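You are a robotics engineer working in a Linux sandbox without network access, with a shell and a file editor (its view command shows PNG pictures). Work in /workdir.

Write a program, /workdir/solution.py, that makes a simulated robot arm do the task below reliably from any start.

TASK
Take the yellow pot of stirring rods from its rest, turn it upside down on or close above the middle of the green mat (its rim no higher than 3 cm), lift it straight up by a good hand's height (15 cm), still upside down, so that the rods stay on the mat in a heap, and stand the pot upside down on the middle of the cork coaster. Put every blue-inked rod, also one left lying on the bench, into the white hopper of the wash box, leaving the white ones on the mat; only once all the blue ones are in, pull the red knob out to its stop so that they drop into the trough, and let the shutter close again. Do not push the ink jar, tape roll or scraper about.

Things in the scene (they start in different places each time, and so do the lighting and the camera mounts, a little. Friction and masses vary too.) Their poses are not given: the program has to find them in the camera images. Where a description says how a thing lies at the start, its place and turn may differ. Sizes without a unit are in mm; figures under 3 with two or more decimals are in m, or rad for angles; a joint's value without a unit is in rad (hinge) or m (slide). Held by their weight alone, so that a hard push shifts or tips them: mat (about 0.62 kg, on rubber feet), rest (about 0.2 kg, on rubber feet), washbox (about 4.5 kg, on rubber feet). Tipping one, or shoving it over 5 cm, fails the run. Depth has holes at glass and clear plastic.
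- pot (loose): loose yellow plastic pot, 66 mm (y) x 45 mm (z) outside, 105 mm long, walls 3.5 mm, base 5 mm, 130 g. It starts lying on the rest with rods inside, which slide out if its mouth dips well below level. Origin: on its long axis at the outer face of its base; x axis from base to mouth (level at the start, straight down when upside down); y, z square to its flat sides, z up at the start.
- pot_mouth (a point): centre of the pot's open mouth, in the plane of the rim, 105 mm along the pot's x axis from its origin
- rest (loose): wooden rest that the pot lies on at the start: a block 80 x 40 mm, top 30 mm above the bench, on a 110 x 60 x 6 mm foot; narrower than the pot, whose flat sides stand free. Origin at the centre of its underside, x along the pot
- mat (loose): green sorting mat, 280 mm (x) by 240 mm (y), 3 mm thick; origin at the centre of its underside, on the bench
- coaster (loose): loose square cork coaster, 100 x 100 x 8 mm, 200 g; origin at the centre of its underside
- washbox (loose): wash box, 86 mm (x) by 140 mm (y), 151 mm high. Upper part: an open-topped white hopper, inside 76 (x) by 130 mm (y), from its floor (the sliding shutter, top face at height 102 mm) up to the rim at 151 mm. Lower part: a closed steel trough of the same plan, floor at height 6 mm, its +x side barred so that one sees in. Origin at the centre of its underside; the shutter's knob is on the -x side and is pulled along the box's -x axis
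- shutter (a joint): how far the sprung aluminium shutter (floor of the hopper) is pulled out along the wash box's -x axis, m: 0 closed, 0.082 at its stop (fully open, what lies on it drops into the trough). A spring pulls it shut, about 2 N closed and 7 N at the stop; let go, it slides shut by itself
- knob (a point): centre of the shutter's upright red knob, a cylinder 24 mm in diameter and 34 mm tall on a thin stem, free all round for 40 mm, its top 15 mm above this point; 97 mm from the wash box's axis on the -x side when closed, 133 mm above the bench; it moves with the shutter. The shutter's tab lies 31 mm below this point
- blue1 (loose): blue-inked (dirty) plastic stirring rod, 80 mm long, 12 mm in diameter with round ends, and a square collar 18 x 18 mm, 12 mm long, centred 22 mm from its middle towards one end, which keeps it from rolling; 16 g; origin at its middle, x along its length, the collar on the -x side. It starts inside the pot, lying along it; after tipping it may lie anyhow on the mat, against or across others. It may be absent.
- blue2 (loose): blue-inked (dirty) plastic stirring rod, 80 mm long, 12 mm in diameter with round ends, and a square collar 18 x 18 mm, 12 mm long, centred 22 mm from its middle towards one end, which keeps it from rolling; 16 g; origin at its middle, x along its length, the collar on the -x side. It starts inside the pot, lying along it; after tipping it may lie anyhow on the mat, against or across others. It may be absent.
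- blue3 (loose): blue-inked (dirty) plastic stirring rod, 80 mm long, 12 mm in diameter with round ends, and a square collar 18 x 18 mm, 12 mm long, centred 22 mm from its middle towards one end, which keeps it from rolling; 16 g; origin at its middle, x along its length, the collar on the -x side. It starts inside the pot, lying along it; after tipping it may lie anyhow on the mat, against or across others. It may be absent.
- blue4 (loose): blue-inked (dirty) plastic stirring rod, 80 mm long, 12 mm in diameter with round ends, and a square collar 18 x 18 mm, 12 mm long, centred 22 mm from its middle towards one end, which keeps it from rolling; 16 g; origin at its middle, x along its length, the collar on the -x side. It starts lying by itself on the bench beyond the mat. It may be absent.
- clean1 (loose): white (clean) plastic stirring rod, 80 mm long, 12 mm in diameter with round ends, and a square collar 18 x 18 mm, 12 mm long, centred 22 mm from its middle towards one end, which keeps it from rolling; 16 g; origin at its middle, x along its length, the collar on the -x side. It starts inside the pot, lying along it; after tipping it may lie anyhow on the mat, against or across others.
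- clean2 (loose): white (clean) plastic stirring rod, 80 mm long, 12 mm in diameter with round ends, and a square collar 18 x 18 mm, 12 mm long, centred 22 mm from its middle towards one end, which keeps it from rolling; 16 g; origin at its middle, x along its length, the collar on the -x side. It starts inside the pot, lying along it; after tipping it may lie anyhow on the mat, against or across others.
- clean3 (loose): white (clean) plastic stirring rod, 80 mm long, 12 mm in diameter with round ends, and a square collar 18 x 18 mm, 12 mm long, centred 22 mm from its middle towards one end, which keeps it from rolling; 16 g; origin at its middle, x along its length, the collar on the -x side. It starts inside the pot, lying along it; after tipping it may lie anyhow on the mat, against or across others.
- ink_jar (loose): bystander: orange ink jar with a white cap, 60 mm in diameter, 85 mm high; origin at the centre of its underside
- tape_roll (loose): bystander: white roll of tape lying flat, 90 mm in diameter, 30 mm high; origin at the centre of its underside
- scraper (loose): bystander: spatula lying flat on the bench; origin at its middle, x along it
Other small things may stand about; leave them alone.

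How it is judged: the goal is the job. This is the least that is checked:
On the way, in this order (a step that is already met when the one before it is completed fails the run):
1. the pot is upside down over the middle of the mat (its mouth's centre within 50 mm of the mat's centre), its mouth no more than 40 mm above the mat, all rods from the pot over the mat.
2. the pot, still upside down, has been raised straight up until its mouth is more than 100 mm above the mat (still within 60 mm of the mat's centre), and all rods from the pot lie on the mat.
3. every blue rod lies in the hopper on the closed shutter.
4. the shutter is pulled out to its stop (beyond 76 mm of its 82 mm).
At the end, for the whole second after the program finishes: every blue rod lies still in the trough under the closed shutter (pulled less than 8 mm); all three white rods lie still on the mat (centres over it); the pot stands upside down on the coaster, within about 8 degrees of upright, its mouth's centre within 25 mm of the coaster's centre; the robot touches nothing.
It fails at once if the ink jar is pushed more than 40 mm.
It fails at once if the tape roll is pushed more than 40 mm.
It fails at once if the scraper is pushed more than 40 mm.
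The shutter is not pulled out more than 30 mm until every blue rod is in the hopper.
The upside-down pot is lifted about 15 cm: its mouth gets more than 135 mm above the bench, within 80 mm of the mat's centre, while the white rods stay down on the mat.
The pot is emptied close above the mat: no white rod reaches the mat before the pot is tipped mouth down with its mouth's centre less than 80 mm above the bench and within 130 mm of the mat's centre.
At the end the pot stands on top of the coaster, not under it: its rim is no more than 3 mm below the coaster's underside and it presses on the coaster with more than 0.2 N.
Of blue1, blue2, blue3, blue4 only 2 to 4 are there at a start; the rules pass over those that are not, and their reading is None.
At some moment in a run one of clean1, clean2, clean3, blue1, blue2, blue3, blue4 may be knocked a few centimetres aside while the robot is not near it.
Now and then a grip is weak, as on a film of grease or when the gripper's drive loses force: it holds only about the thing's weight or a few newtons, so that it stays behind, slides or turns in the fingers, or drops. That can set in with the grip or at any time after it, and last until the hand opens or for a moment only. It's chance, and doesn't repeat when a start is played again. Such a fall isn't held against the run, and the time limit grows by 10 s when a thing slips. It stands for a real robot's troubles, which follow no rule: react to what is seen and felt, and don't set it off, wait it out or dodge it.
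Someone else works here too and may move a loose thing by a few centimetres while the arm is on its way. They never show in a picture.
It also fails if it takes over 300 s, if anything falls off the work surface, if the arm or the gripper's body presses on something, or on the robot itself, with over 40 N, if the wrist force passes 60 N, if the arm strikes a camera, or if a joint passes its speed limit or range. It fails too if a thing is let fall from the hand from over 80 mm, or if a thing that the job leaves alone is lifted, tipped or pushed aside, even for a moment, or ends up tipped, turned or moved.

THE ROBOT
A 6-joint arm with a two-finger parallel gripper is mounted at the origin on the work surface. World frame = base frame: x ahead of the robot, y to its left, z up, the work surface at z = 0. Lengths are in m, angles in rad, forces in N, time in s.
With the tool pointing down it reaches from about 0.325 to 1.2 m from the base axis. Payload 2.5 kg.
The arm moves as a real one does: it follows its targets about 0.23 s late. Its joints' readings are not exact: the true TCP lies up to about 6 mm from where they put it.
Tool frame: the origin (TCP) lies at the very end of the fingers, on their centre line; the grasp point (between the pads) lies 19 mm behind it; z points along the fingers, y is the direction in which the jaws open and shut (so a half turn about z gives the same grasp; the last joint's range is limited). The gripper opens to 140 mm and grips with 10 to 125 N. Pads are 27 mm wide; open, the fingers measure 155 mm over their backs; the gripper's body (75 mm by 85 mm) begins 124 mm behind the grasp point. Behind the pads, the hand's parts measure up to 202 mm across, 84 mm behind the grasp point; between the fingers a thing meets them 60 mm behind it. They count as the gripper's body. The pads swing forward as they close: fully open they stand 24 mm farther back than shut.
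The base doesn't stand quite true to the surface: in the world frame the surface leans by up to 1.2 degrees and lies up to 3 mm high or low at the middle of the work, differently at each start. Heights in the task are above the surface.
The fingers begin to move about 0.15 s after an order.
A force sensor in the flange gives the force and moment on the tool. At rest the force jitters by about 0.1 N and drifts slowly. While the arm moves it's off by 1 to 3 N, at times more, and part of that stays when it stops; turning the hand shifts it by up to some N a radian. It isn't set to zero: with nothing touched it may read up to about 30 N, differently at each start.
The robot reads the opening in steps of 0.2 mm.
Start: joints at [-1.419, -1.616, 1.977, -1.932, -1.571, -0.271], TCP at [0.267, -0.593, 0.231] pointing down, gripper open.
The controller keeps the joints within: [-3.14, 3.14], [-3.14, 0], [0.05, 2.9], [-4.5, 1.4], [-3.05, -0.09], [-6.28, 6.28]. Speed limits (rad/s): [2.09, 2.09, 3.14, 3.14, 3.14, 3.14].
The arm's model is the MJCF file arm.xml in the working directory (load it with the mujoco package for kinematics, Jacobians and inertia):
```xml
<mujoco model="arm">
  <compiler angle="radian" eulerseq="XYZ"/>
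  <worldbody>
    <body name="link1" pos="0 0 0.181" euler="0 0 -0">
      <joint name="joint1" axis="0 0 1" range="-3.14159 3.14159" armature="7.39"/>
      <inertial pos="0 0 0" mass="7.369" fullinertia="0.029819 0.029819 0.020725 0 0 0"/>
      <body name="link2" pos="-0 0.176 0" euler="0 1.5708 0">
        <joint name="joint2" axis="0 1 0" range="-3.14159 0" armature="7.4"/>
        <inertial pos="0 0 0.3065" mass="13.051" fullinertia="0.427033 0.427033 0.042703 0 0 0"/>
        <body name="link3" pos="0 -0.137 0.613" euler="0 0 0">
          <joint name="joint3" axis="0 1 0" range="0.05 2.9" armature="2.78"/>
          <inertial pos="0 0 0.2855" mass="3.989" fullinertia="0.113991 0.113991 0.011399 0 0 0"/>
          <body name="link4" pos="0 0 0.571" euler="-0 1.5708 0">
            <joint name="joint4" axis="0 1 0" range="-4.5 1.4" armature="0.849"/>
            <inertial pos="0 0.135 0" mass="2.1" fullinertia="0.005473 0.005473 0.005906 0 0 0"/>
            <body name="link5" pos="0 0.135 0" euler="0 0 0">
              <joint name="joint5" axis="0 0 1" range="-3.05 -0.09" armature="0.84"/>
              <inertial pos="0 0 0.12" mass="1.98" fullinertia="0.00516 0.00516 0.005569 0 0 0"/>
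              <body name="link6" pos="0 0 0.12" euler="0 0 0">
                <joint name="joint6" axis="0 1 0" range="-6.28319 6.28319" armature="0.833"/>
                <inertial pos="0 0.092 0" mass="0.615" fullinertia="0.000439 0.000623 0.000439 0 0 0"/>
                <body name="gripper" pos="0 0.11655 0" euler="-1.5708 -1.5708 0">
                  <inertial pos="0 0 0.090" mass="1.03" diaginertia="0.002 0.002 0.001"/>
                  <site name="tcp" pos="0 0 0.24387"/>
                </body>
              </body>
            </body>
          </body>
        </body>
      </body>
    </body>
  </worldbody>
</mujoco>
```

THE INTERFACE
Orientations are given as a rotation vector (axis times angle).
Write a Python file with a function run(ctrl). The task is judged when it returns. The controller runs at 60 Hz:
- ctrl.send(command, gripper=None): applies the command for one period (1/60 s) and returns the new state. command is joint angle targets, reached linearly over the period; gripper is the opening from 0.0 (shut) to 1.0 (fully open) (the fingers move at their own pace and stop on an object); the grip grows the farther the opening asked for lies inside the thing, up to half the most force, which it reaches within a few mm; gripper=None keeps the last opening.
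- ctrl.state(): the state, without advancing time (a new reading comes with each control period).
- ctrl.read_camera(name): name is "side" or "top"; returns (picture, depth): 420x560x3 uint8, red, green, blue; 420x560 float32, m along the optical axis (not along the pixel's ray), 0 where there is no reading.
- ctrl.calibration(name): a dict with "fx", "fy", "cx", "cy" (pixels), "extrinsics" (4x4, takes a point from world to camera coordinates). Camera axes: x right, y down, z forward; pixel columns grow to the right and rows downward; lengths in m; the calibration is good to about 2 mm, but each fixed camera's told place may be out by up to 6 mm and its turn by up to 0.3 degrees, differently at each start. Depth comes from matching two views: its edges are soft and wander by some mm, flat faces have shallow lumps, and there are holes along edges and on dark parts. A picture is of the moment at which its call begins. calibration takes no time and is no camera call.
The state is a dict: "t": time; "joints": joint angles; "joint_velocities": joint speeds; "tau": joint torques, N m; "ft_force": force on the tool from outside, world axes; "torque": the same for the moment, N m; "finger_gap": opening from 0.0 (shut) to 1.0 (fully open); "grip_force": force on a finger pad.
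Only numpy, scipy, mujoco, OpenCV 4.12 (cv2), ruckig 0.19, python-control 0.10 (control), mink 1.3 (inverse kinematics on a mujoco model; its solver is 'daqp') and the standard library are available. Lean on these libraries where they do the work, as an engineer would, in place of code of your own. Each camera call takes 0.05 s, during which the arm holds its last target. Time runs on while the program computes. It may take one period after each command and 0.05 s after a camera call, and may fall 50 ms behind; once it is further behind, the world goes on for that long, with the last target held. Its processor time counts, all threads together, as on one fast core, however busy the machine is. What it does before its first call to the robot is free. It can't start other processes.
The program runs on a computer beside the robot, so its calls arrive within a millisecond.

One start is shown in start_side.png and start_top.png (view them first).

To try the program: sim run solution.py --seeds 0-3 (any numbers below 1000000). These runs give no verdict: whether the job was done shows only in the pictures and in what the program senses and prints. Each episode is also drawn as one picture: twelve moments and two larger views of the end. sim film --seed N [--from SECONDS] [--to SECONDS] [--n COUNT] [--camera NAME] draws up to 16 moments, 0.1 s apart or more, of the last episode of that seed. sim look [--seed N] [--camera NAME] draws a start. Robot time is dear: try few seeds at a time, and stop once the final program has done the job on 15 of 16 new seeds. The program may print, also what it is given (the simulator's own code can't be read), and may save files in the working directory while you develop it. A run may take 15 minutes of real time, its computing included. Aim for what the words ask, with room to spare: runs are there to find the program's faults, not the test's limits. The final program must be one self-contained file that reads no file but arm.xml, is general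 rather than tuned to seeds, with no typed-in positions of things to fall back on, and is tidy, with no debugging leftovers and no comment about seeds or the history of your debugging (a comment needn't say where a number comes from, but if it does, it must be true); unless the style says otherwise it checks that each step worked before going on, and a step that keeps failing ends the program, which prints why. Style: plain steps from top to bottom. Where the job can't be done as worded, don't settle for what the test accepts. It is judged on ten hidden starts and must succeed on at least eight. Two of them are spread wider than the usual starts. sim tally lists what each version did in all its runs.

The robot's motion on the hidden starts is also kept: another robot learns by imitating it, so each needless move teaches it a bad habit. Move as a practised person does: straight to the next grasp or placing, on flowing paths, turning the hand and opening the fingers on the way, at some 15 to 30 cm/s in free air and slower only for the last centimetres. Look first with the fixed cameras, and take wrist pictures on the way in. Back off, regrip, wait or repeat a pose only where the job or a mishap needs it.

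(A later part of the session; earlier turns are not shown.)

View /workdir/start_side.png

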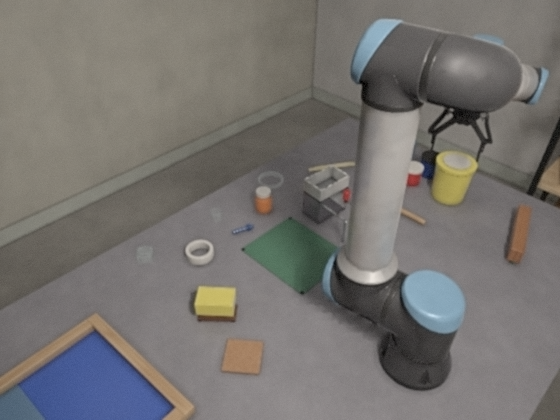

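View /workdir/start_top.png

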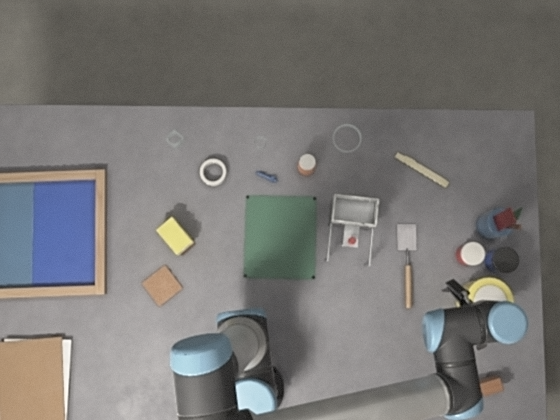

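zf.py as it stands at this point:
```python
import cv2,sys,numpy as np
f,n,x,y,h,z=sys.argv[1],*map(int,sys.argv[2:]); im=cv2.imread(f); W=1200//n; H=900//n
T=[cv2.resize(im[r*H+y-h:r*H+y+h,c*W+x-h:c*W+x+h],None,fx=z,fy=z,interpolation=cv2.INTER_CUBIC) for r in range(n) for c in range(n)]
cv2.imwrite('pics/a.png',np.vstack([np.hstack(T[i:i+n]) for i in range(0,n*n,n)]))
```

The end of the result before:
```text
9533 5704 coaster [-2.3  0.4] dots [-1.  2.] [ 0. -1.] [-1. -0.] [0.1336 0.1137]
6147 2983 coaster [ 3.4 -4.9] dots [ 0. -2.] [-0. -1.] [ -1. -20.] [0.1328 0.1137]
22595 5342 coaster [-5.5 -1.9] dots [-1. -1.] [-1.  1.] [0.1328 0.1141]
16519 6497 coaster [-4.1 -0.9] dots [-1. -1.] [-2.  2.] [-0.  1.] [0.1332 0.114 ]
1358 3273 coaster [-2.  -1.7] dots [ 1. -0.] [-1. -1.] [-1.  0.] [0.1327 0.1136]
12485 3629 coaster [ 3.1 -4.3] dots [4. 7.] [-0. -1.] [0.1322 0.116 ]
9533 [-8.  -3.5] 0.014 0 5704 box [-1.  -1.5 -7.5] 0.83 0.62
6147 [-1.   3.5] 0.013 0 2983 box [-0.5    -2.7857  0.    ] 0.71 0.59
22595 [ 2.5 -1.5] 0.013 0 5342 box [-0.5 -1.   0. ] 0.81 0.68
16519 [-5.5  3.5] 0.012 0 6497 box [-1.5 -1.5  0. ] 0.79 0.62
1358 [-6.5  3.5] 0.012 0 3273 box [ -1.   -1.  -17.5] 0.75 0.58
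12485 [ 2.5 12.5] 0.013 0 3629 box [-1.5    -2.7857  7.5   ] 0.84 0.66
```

```bash
cd /workdir && awk 'length>120' solution.py; md5sum solution.py; sim run solution.py --seeds 100-103 2>&1 | tee -a final.txt | cut -c1-230
```

```text
315787f03ad06ff68e47907a1ac2c200  solution.py
seed 100: ran (42.22 s, 0.2 s of it while the program computed)
  peaks (forces smoothed over 0.04 s; joint_speed as a share of its limit): {'wrist_N': 15.7, 'joint_speed': 0.56}; upsets: ['blue4 knocked at 8.7 s']
  printed:
    2 blue rods put into the hopper, 3 white ones seen on the mat
    done
seed 101: ran (40.73 s, 0.18 s of it while the program computed)
  peaks (forces smoothed over 0.04 s; joint_speed as a share of its limit): {'wrist_N': 19.0, 'joint_speed': 0.84}; upsets: ['clean2 knocked at 32.5 s']
  printed:
    2 blue rods put into the hopper, 3 white ones seen on the mat
    done
seed 102: ran (57.58 s, 0.2 s of it while the program computed)
  peaks (forces smoothed over 0.04 s; joint_speed as a share of its limit): {'wrist_N': 16.8, 'joint_speed': 0.66}; upsets: ['mat was moved 26 mm at 2.9 s', 'blue1 knocked at 15.0 s']
  printed:
    4 blue rods put into the hopper, 3 white ones seen on the mat
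    done
seed 103: ran (51.78 s, 0.2 s of it while the program computed)
  peaks (forces smoothed over 0.04 s; joint_speed as a share of its limit): {'wrist_N': 17.31, 'joint_speed': 0.63}; upsets: ['mat was moved 18 mm at 7.2 s', 'blue2 knocked at 25.0 s']
  printed:
    the pot has slid 14 mm and turned -2 degrees in the fingers
    the fingers did not close on one rod; looking again
    2 blue rods put into the hopper, 3 white ones seen on the mat
    done
seed 100 drawn, picture: /workdir/pics/film_68_100.png
seed 101 drawn, picture: /workdir/pics/film_68_101.png
seed 102 drawn, picture: /workdir/pics/film_68_102.png
seed 103 drawn, picture: /workdir/pics/film_68_103.png
4 run
```

```bash
cd /workdir && cat > ends.py <<'E'
import cv2,numpy as np,glob,sys,os
ims=[]
for s in sys.argv[1:]:
    im=cv2.imread(max(glob.glob(f'pics/film_*_{s}.png'),key=os.path.getmtime))
    o=np.hstack([im[800:1030,90:450],im[820:1050,740:1000]]); o=cv2.resize(o,None,fx=1.55,fy=1.55,interpolation=cv2.INTER_CUBIC); cv2.putText(o,s,(3,18),0,.6,(255,255,255),2); ims.append(o)
ims+=[0*ims[0]]*(len(ims)%2); cv2.imwrite('pics/a.png',np.vstack([np.hstack(ims[i:i+2]) for i in range(0,len(ims),2)]))
E
sim run solution.py --seeds 104-107 2>&1 | tee -a final.txt | cut -c1-230; python ends.py 100 101 102 103 104 105 106 107
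```

View /workdir/pics/a.png

```text
seed 104: ran (61.03 s, 0.23 s of it while the program computed)
  peaks (forces smoothed over 0.04 s; joint_speed as a share of its limit): {'wrist_N': 17.78, 'joint_speed': 0.66}; upsets: ['clean1 knocked at 31.0 s']
  printed:
    the fingers did not close on one rod; looking again
    4 blue rods put into the hopper, 3 white ones seen on the mat
    done
seed 105: ran (64.27 s, 0.22 s of it while the program computed)
  peaks (forces smoothed over 0.04 s; joint_speed as a share of its limit): {'wrist_N': 15.44, 'joint_speed': 0.7}; upsets: ['mat was moved 29 mm at 2.9 s', 'blue1 knocked at 35.9 s']
  printed:
    the fingers did not close on one rod; looking again
    4 blue rods put into the hopper, 3 white ones seen on the mat
    done
seed 106: ran (43.7 s, 0.23 s of it while the program computed)
  peaks (forces smoothed over 0.04 s; joint_speed as a share of its limit): {'wrist_N': 18.26, 'joint_speed': 0.73}
  printed:
    2 blue rods put into the hopper, 3 white ones seen on the mat
    done
seed 107: ran (49.89 s, 0.23 s of it while the program computed)
  peaks (forces smoothed over 0.04 s; joint_speed as a share of its limit): {'wrist_N': 24.97, 'joint_speed': 0.83}
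  printed:
    3 blue rods put into the hopper, 3 white ones seen on the mat
    done
seed 104 drawn, picture: /workdir/pics/film_72_104.png
seed 105 drawn, picture: /workdir/pics/film_72_105.png
seed 106 drawn, picture: /workdir/pics/film_72_106.png
seed 107 drawn, picture: /workdir/pics/film_72_107.png
4 run
```

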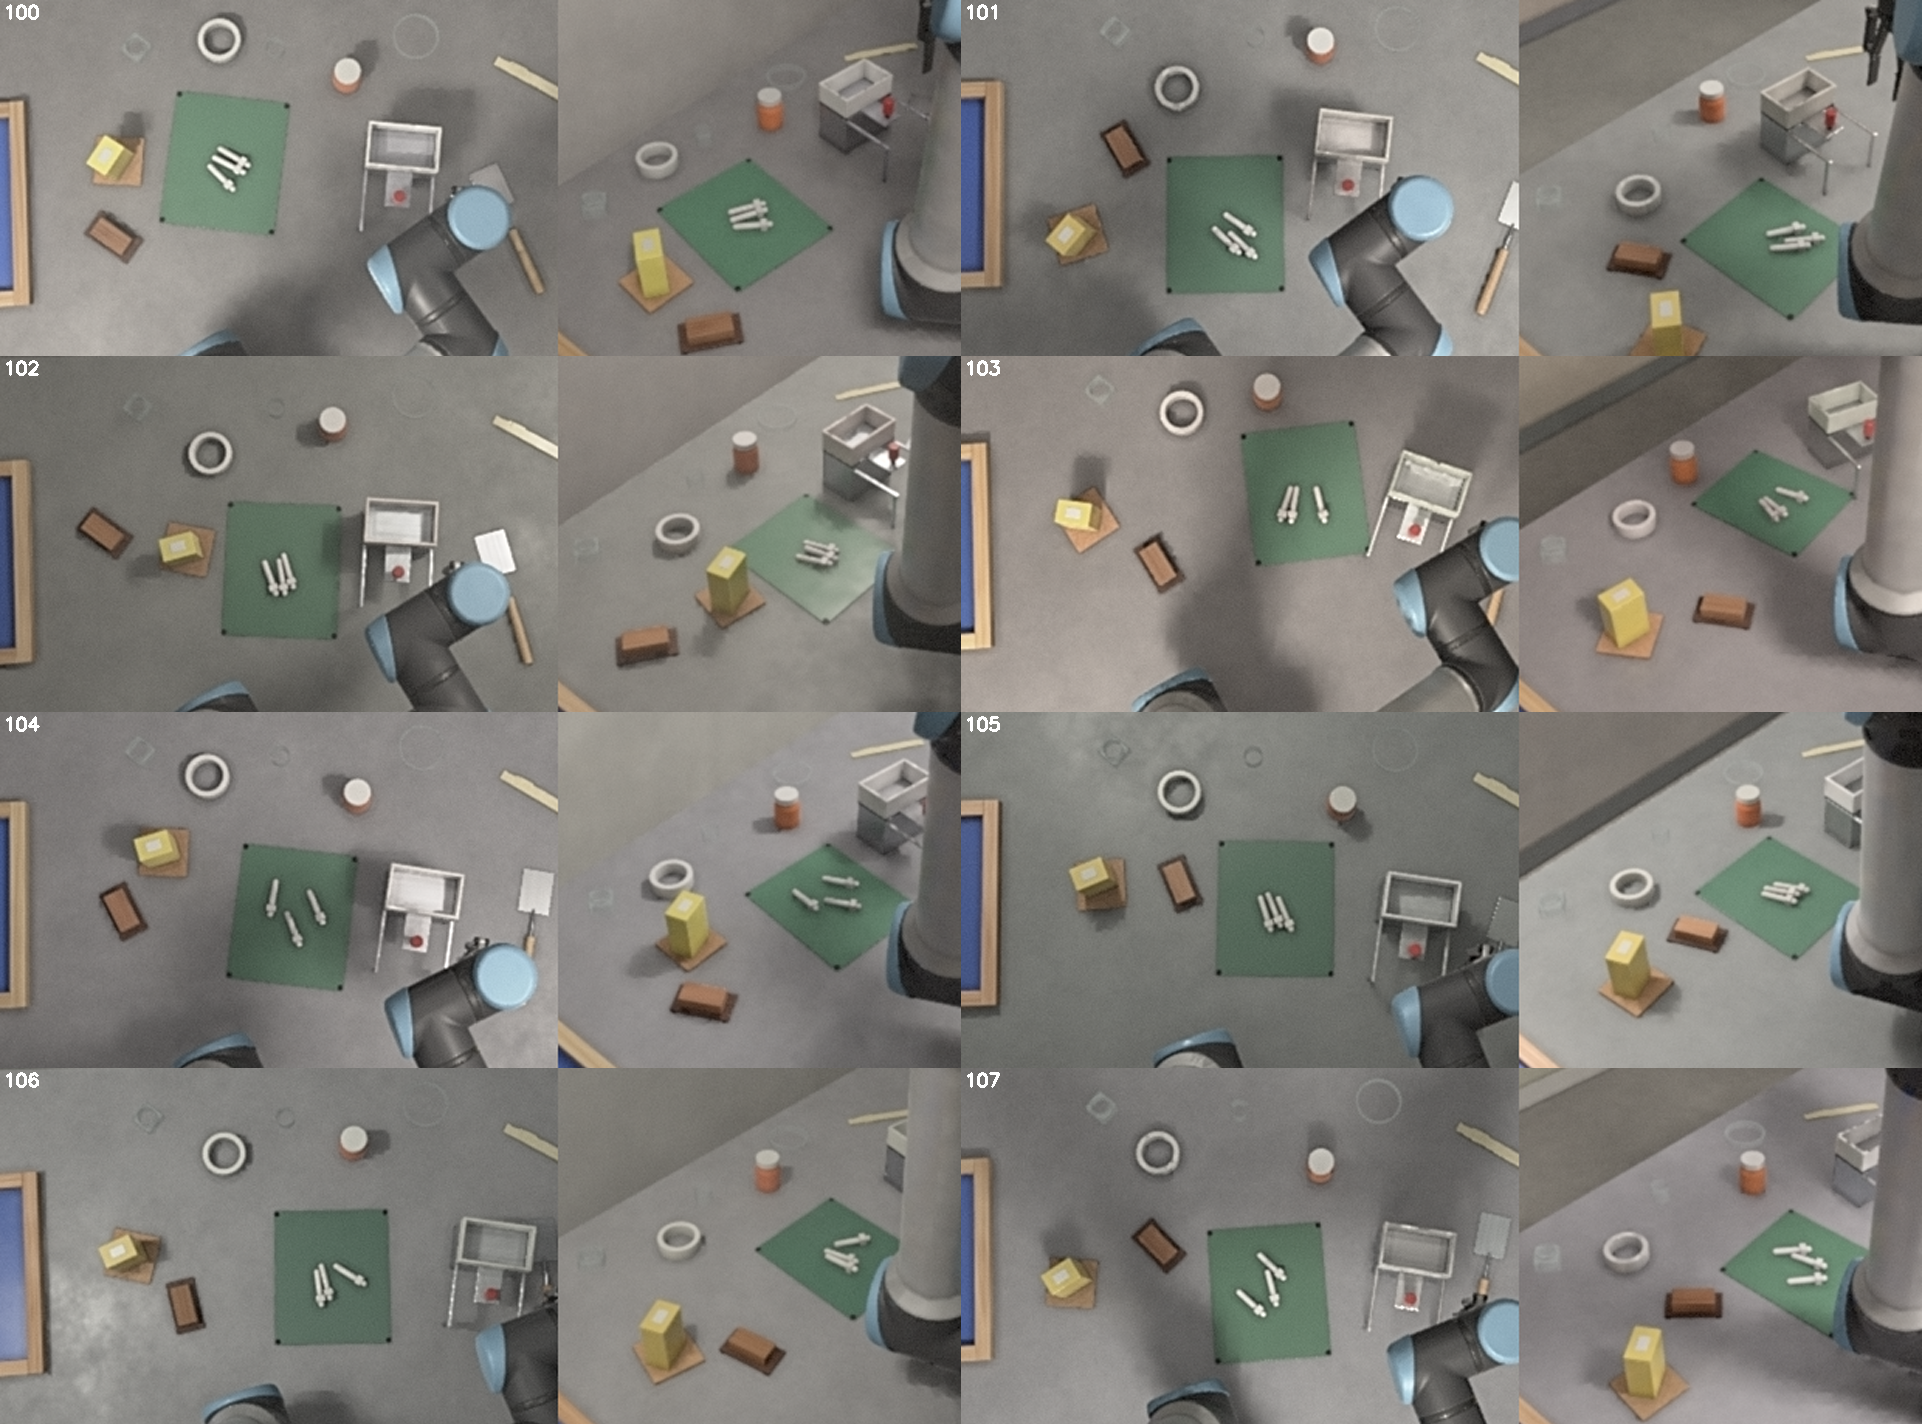

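```bash
cd /workdir && sim run solution.py --seeds 108-111 2>&1 | tee -a final.txt | cut -c1-230
```

```text
seed 108: ran (43.08 s, 0.19 s of it while the program computed)
  peaks (forces smoothed over 0.04 s; joint_speed as a share of its limit): {'wrist_N': 24.39, 'joint_speed': 0.67}; upsets: ['mat was moved 27 mm at 2.6 s']
  printed:
    2 blue rods put into the hopper, 3 white ones seen on the mat
    done
seed 109: ran (77.13 s, 0.17 s of it while the program computed)
  peaks (forces smoothed over 0.04 s; joint_speed as a share of its limit): {'wrist_N': 18.22, 'joint_speed': 0.82}
  printed:
    laying a white rod, or what may be one, on a free part of the mat
    the fingers did not close on one rod; looking again
    4 blue rods put into the hopper, 3 white ones seen on the mat
    done
seed 110: ran (63.34 s, 0.19 s of it while the program computed)
  peaks (forces smoothed over 0.04 s; joint_speed as a share of its limit): {'wrist_N': 18.47, 'joint_speed': 0.58}; upsets: ['blue2 knocked at 52.1 s']
  printed:
    the wash box seemed to have moved and has been found again
    4 blue rods put into the hopper, 3 white ones seen on the mat
    done
seed 111: ran (55.62 s, 0.18 s of it while the program computed)
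  peaks (forces smoothed over 0.04 s; joint_speed as a share of its limit): {'wrist_N': 16.7, 'joint_speed': 0.82}; upsets: ['clean1 knocked at 14.0 s']
  printed:
    the fingers did not close on one rod; looking again
    3 blue rods put into the hopper, 3 white ones seen on the mat
    done
seed 108 drawn, picture: /workdir/pics/film_76_108.png
seed 109 drawn, picture: /workdir/pics/film_76_109.png
seed 110 drawn, picture: /workdir/pics/film_76_110.png
seed 111 drawn, picture: /workdir/pics/film_76_111.png
4 run
```

```bash
cd /workdir && sim run solution.py --seeds 112-115 2>&1 | tee -a final.txt | cut -c1-230; python ends.py 108 109 110 111 112 113 114 115; sim tally | tail -8
```

View /workdir/pics/a.png

```text
seed 112: ran (54.99 s, 0.17 s of it while the program computed)
  peaks (forces smoothed over 0.04 s; joint_speed as a share of its limit): {'wrist_N': 17.1, 'joint_speed': 0.72}
  printed:
    4 blue rods put into the hopper, 3 white ones seen on the mat
    done
seed 113: ran (48.4 s, 0.18 s of it while the program computed)
  peaks (forces smoothed over 0.04 s; joint_speed as a share of its limit): {'wrist_N': 22.27, 'joint_speed': 0.69}
  printed:
    3 blue rods put into the hopper, 3 white ones seen on the mat
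    done
seed 114: ran (53.83 s, 0.19 s of it while the program computed)
  peaks (forces smoothed over 0.04 s; joint_speed as a share of its limit): {'wrist_N': 15.05, 'joint_speed': 0.64}; upsets: ['clean2 knocked at 13.1 s']
  printed:
    the fingers did not close on one rod; looking again
    2 blue rods put into the hopper, 3 white ones seen on the mat
    done
seed 115: ran (200.58 s, 0.18 s of it while the program computed)
  peaks (forces smoothed over 0.04 s; joint_speed as a share of its limit): {'wrist_N': 26.07, 'joint_speed': 0.81}; upsets: ['clean1 knocked at 36.5 s']
  printed:
    it slid out of the fingers; looking again
    it slid out of the fingers; looking again
    the fingers did not close on one rod; looking again
    the fingers did not close on one rod; looking again
    the fingers did not close on one rod; looking again
    the fingers did not close on one rod; looking again
    the fingers did not close on one rod; looking again
    the fingers did not close on one rod; looking again
    the fingers did not close on one rod; looking again
    the fingers did not close on one rod; looking again
    the fingers did not close on one rod; looking again
    the fingers did not close on one rod; looking again
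    the fingers did not close on one rod; looking again
    the fingers did not close on one rod; looking again
    the fingers did not close on one rod; looking again
    the fingers did not close on one rod; looking again
    the fingers did not close on one rod; looking again
    laying a white rod, or what may be one, on a free part of the mat
    the fingers did not close on one rod; looking again
    the fingers did not close on one rod; looking again
    the fingers did not close on one rod; looking again
    the fingers did not close on one rod; looking again
    stopped: the rods could not be sorted
seed 112 drawn, picture: /workdir/pics/film_80_112.png
seed 113 drawn, picture: /workdir/pics/film_80_113.png
seed 114 drawn, picture: /workdir/pics/film_80_114.png
seed 115 drawn, picture: /workdir/pics/film_80_115.png
4 run
version 12, exp.py: 3 runs, on seeds 1,4-5; peak wrist force 32 N, highest fall 69 mm, largest shift of a thing to be left alone 0 mm
version 13, exp.py: 4 runs, on seeds 8-11; peak wrist force 21 N, highest fall 59 mm, largest shift of a thing to be left alone 0 mm
version 14, exp.py: 4 runs, on seeds 8,12-14; peak wrist force 24 N, highest fall 52 mm, largest shift of a thing to be left alone 0 mm
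version 15, exp.py: 4 runs, on seeds 15-18; peak wrist force 27 N, highest fall 57 mm, largest shift of a thing to be left alone 17 mm
version 16, exp.py: 4 runs, on seeds 15,301,326,345; peak wrist force 34 N, highest fall 52 mm, largest shift of a thing to be left alone 0 mm
version 17, exp.py: 4 runs, on seeds 301,311,318,328; peak wrist force 22 N, highest fall 50 mm, largest shift of a thing to be left alone 0 mm
version 18, exp.py: 2 runs, on seeds 311,332; peak wrist force 18 N, highest fall 50 mm, largest shift of a thing to be left alone 0 mm
version 19, solution.py as it stands: 16 runs, on seeds 100-115; peak wrist force 26 N, highest fall 62 mm, largest shift of a thing to be left alone 0 mm
```

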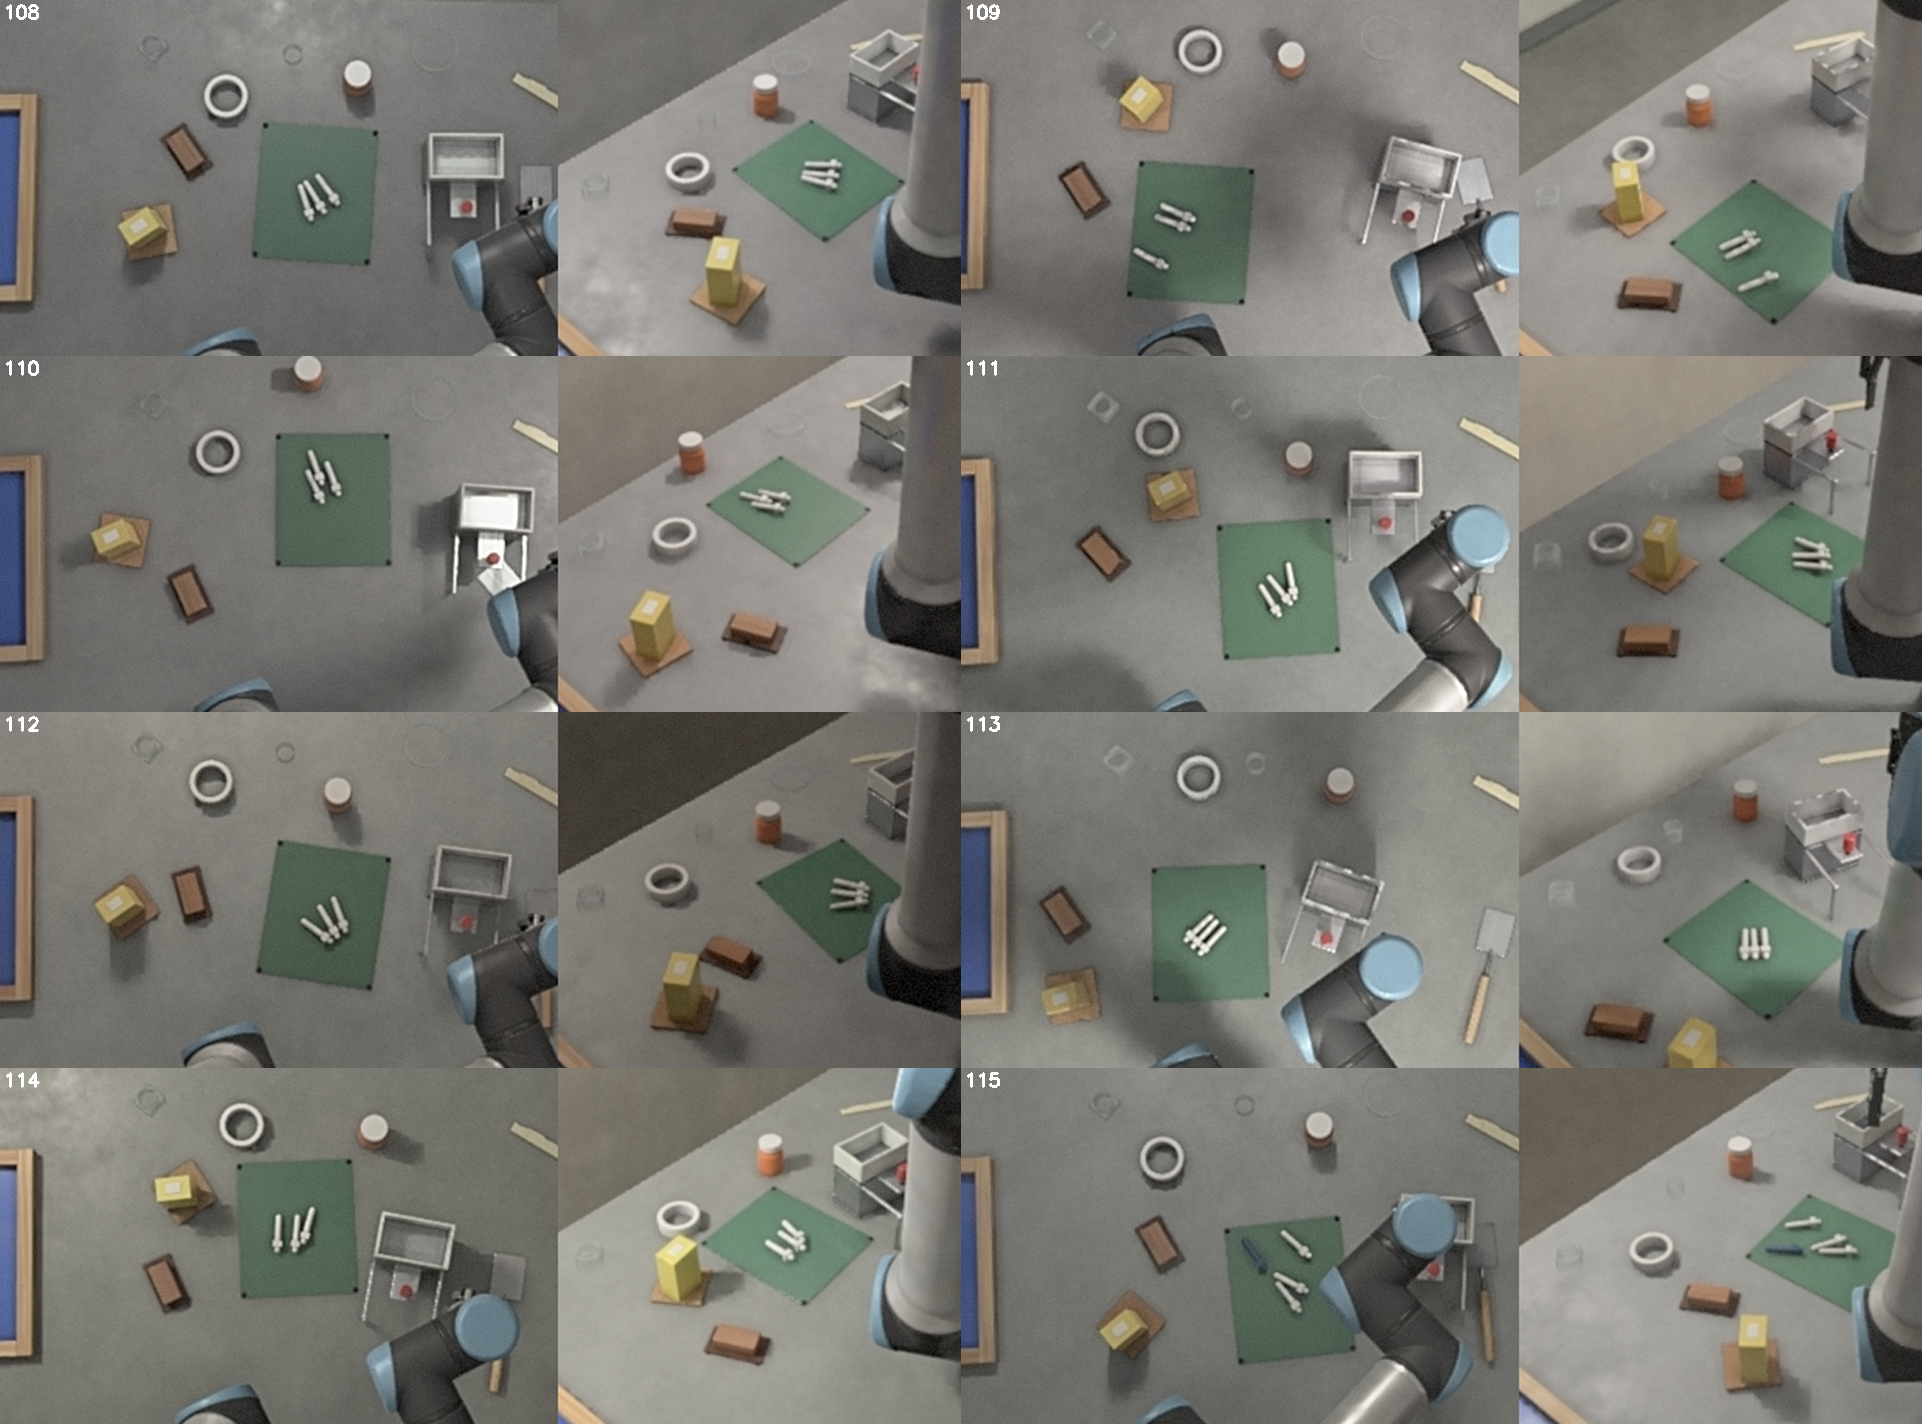

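```bash
cd /workdir && cat fc.py; sim film --seed 115 --from 19 --to 79 --n 16 --camera top; sim film --seed 115 --from 79 --to 199 --n 16 --camera top; sim film --seed 115 --from 19 --to 79 --n 16 --camera side; ls -t pics | head -3
```

```text
import cv2,sys,numpy as np
x0,y0,x1,y1=map(int,sys.argv[1].split(',')); z=float(sys.argv[2]); rows=[]
for f in sys.argv[3:]:
    im=cv2.imread(f); h,w=im.shape[:2]; th,tw=h//2,w//2; k=tw/560; T=[]
    for r in (0,1):
        for c in (0,1):
            t=im[r*th:(r+1)*th,c*tw:(c+1)*tw]; u=cv2.resize(t[int(y0*k):int(y1*k),int(x0*k):int(x1*k)],(int((x1-x0)*z),int((y1-y0)*z)),interpolation=cv2.INTER_CUBIC); u[:18,:90]=t[:18,:90]; T.append(u)
    rows.append(np.hstack(T))
cv2.imwrite('pics/a.png',np.vstack(rows))
picture: /workdir/pics/part_24_115.png
picture: /workdir/pics/part_25_115.png
picture: /workdir/pics/part_26_115.png
part_26_115.png
part_25_115.png
part_24_115.png
```

```bash
cd /workdir && md5sum solution.py; python -m pyflakes solution.py; grep -n -i 'seed\|^ *log(\|pickle\|open(' solution.py; sim tally | tail -2
```

View /workdir/pics/part_26_115.png

View /workdir/pics/part_25_115.png

```text
315787f03ad06ff68e47907a1ac2c200  solution.py
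version 18, exp.py: 2 runs, on seeds 311,332; peak wrist force 18 N, highest fall 50 mm, largest shift of a thing to be left alone 0 mm
version 19, solution.py as it stands: 16 runs, on seeds 100-115; peak wrist force 26 N, highest fall 62 mm, largest shift of a thing to be left alone 0 mm
```

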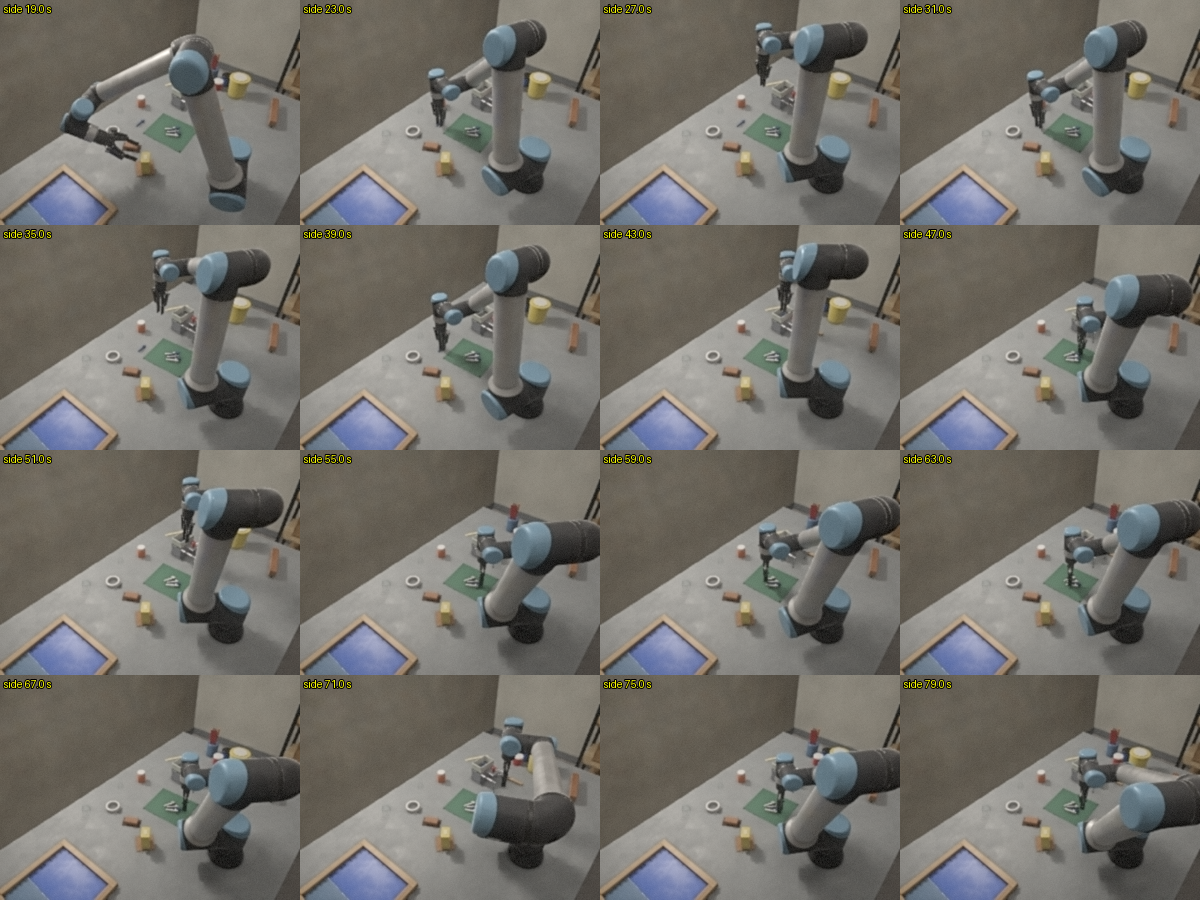

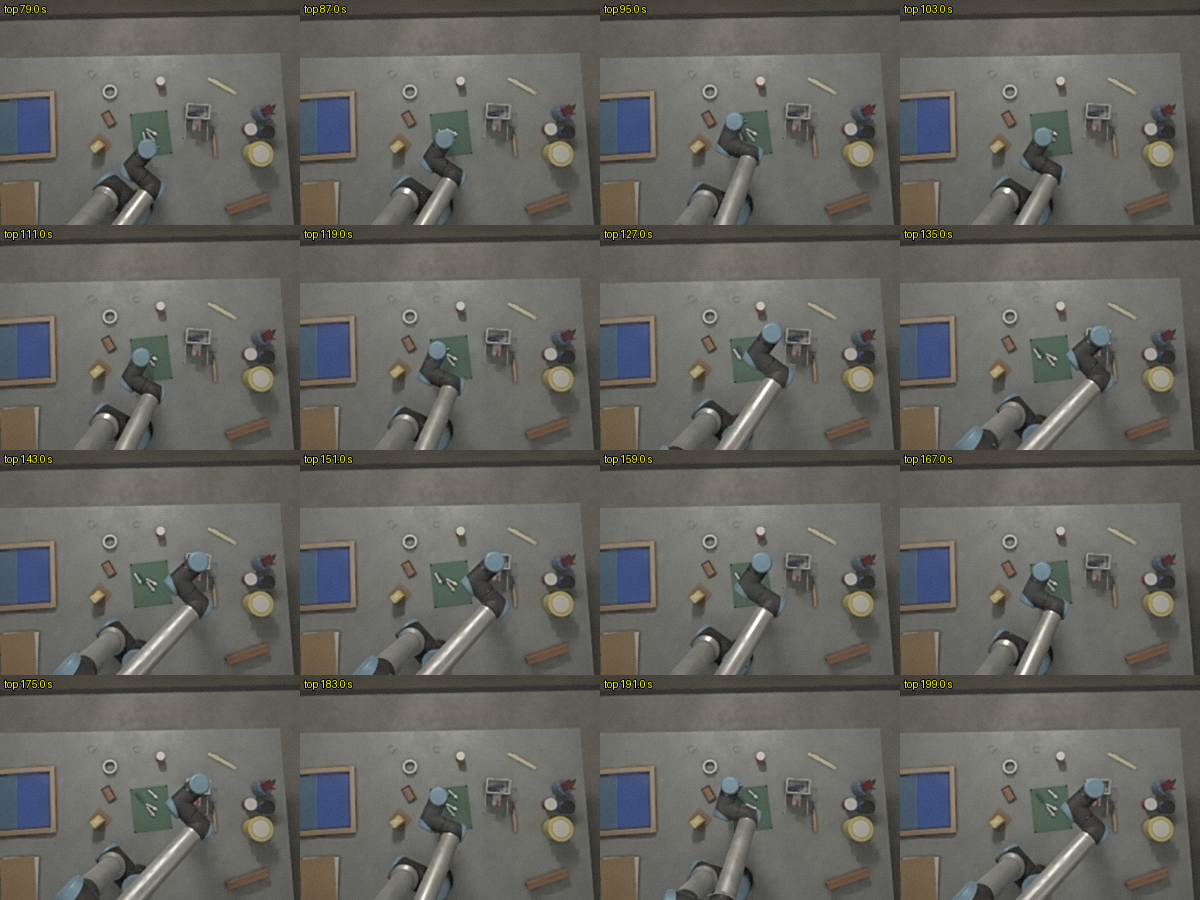

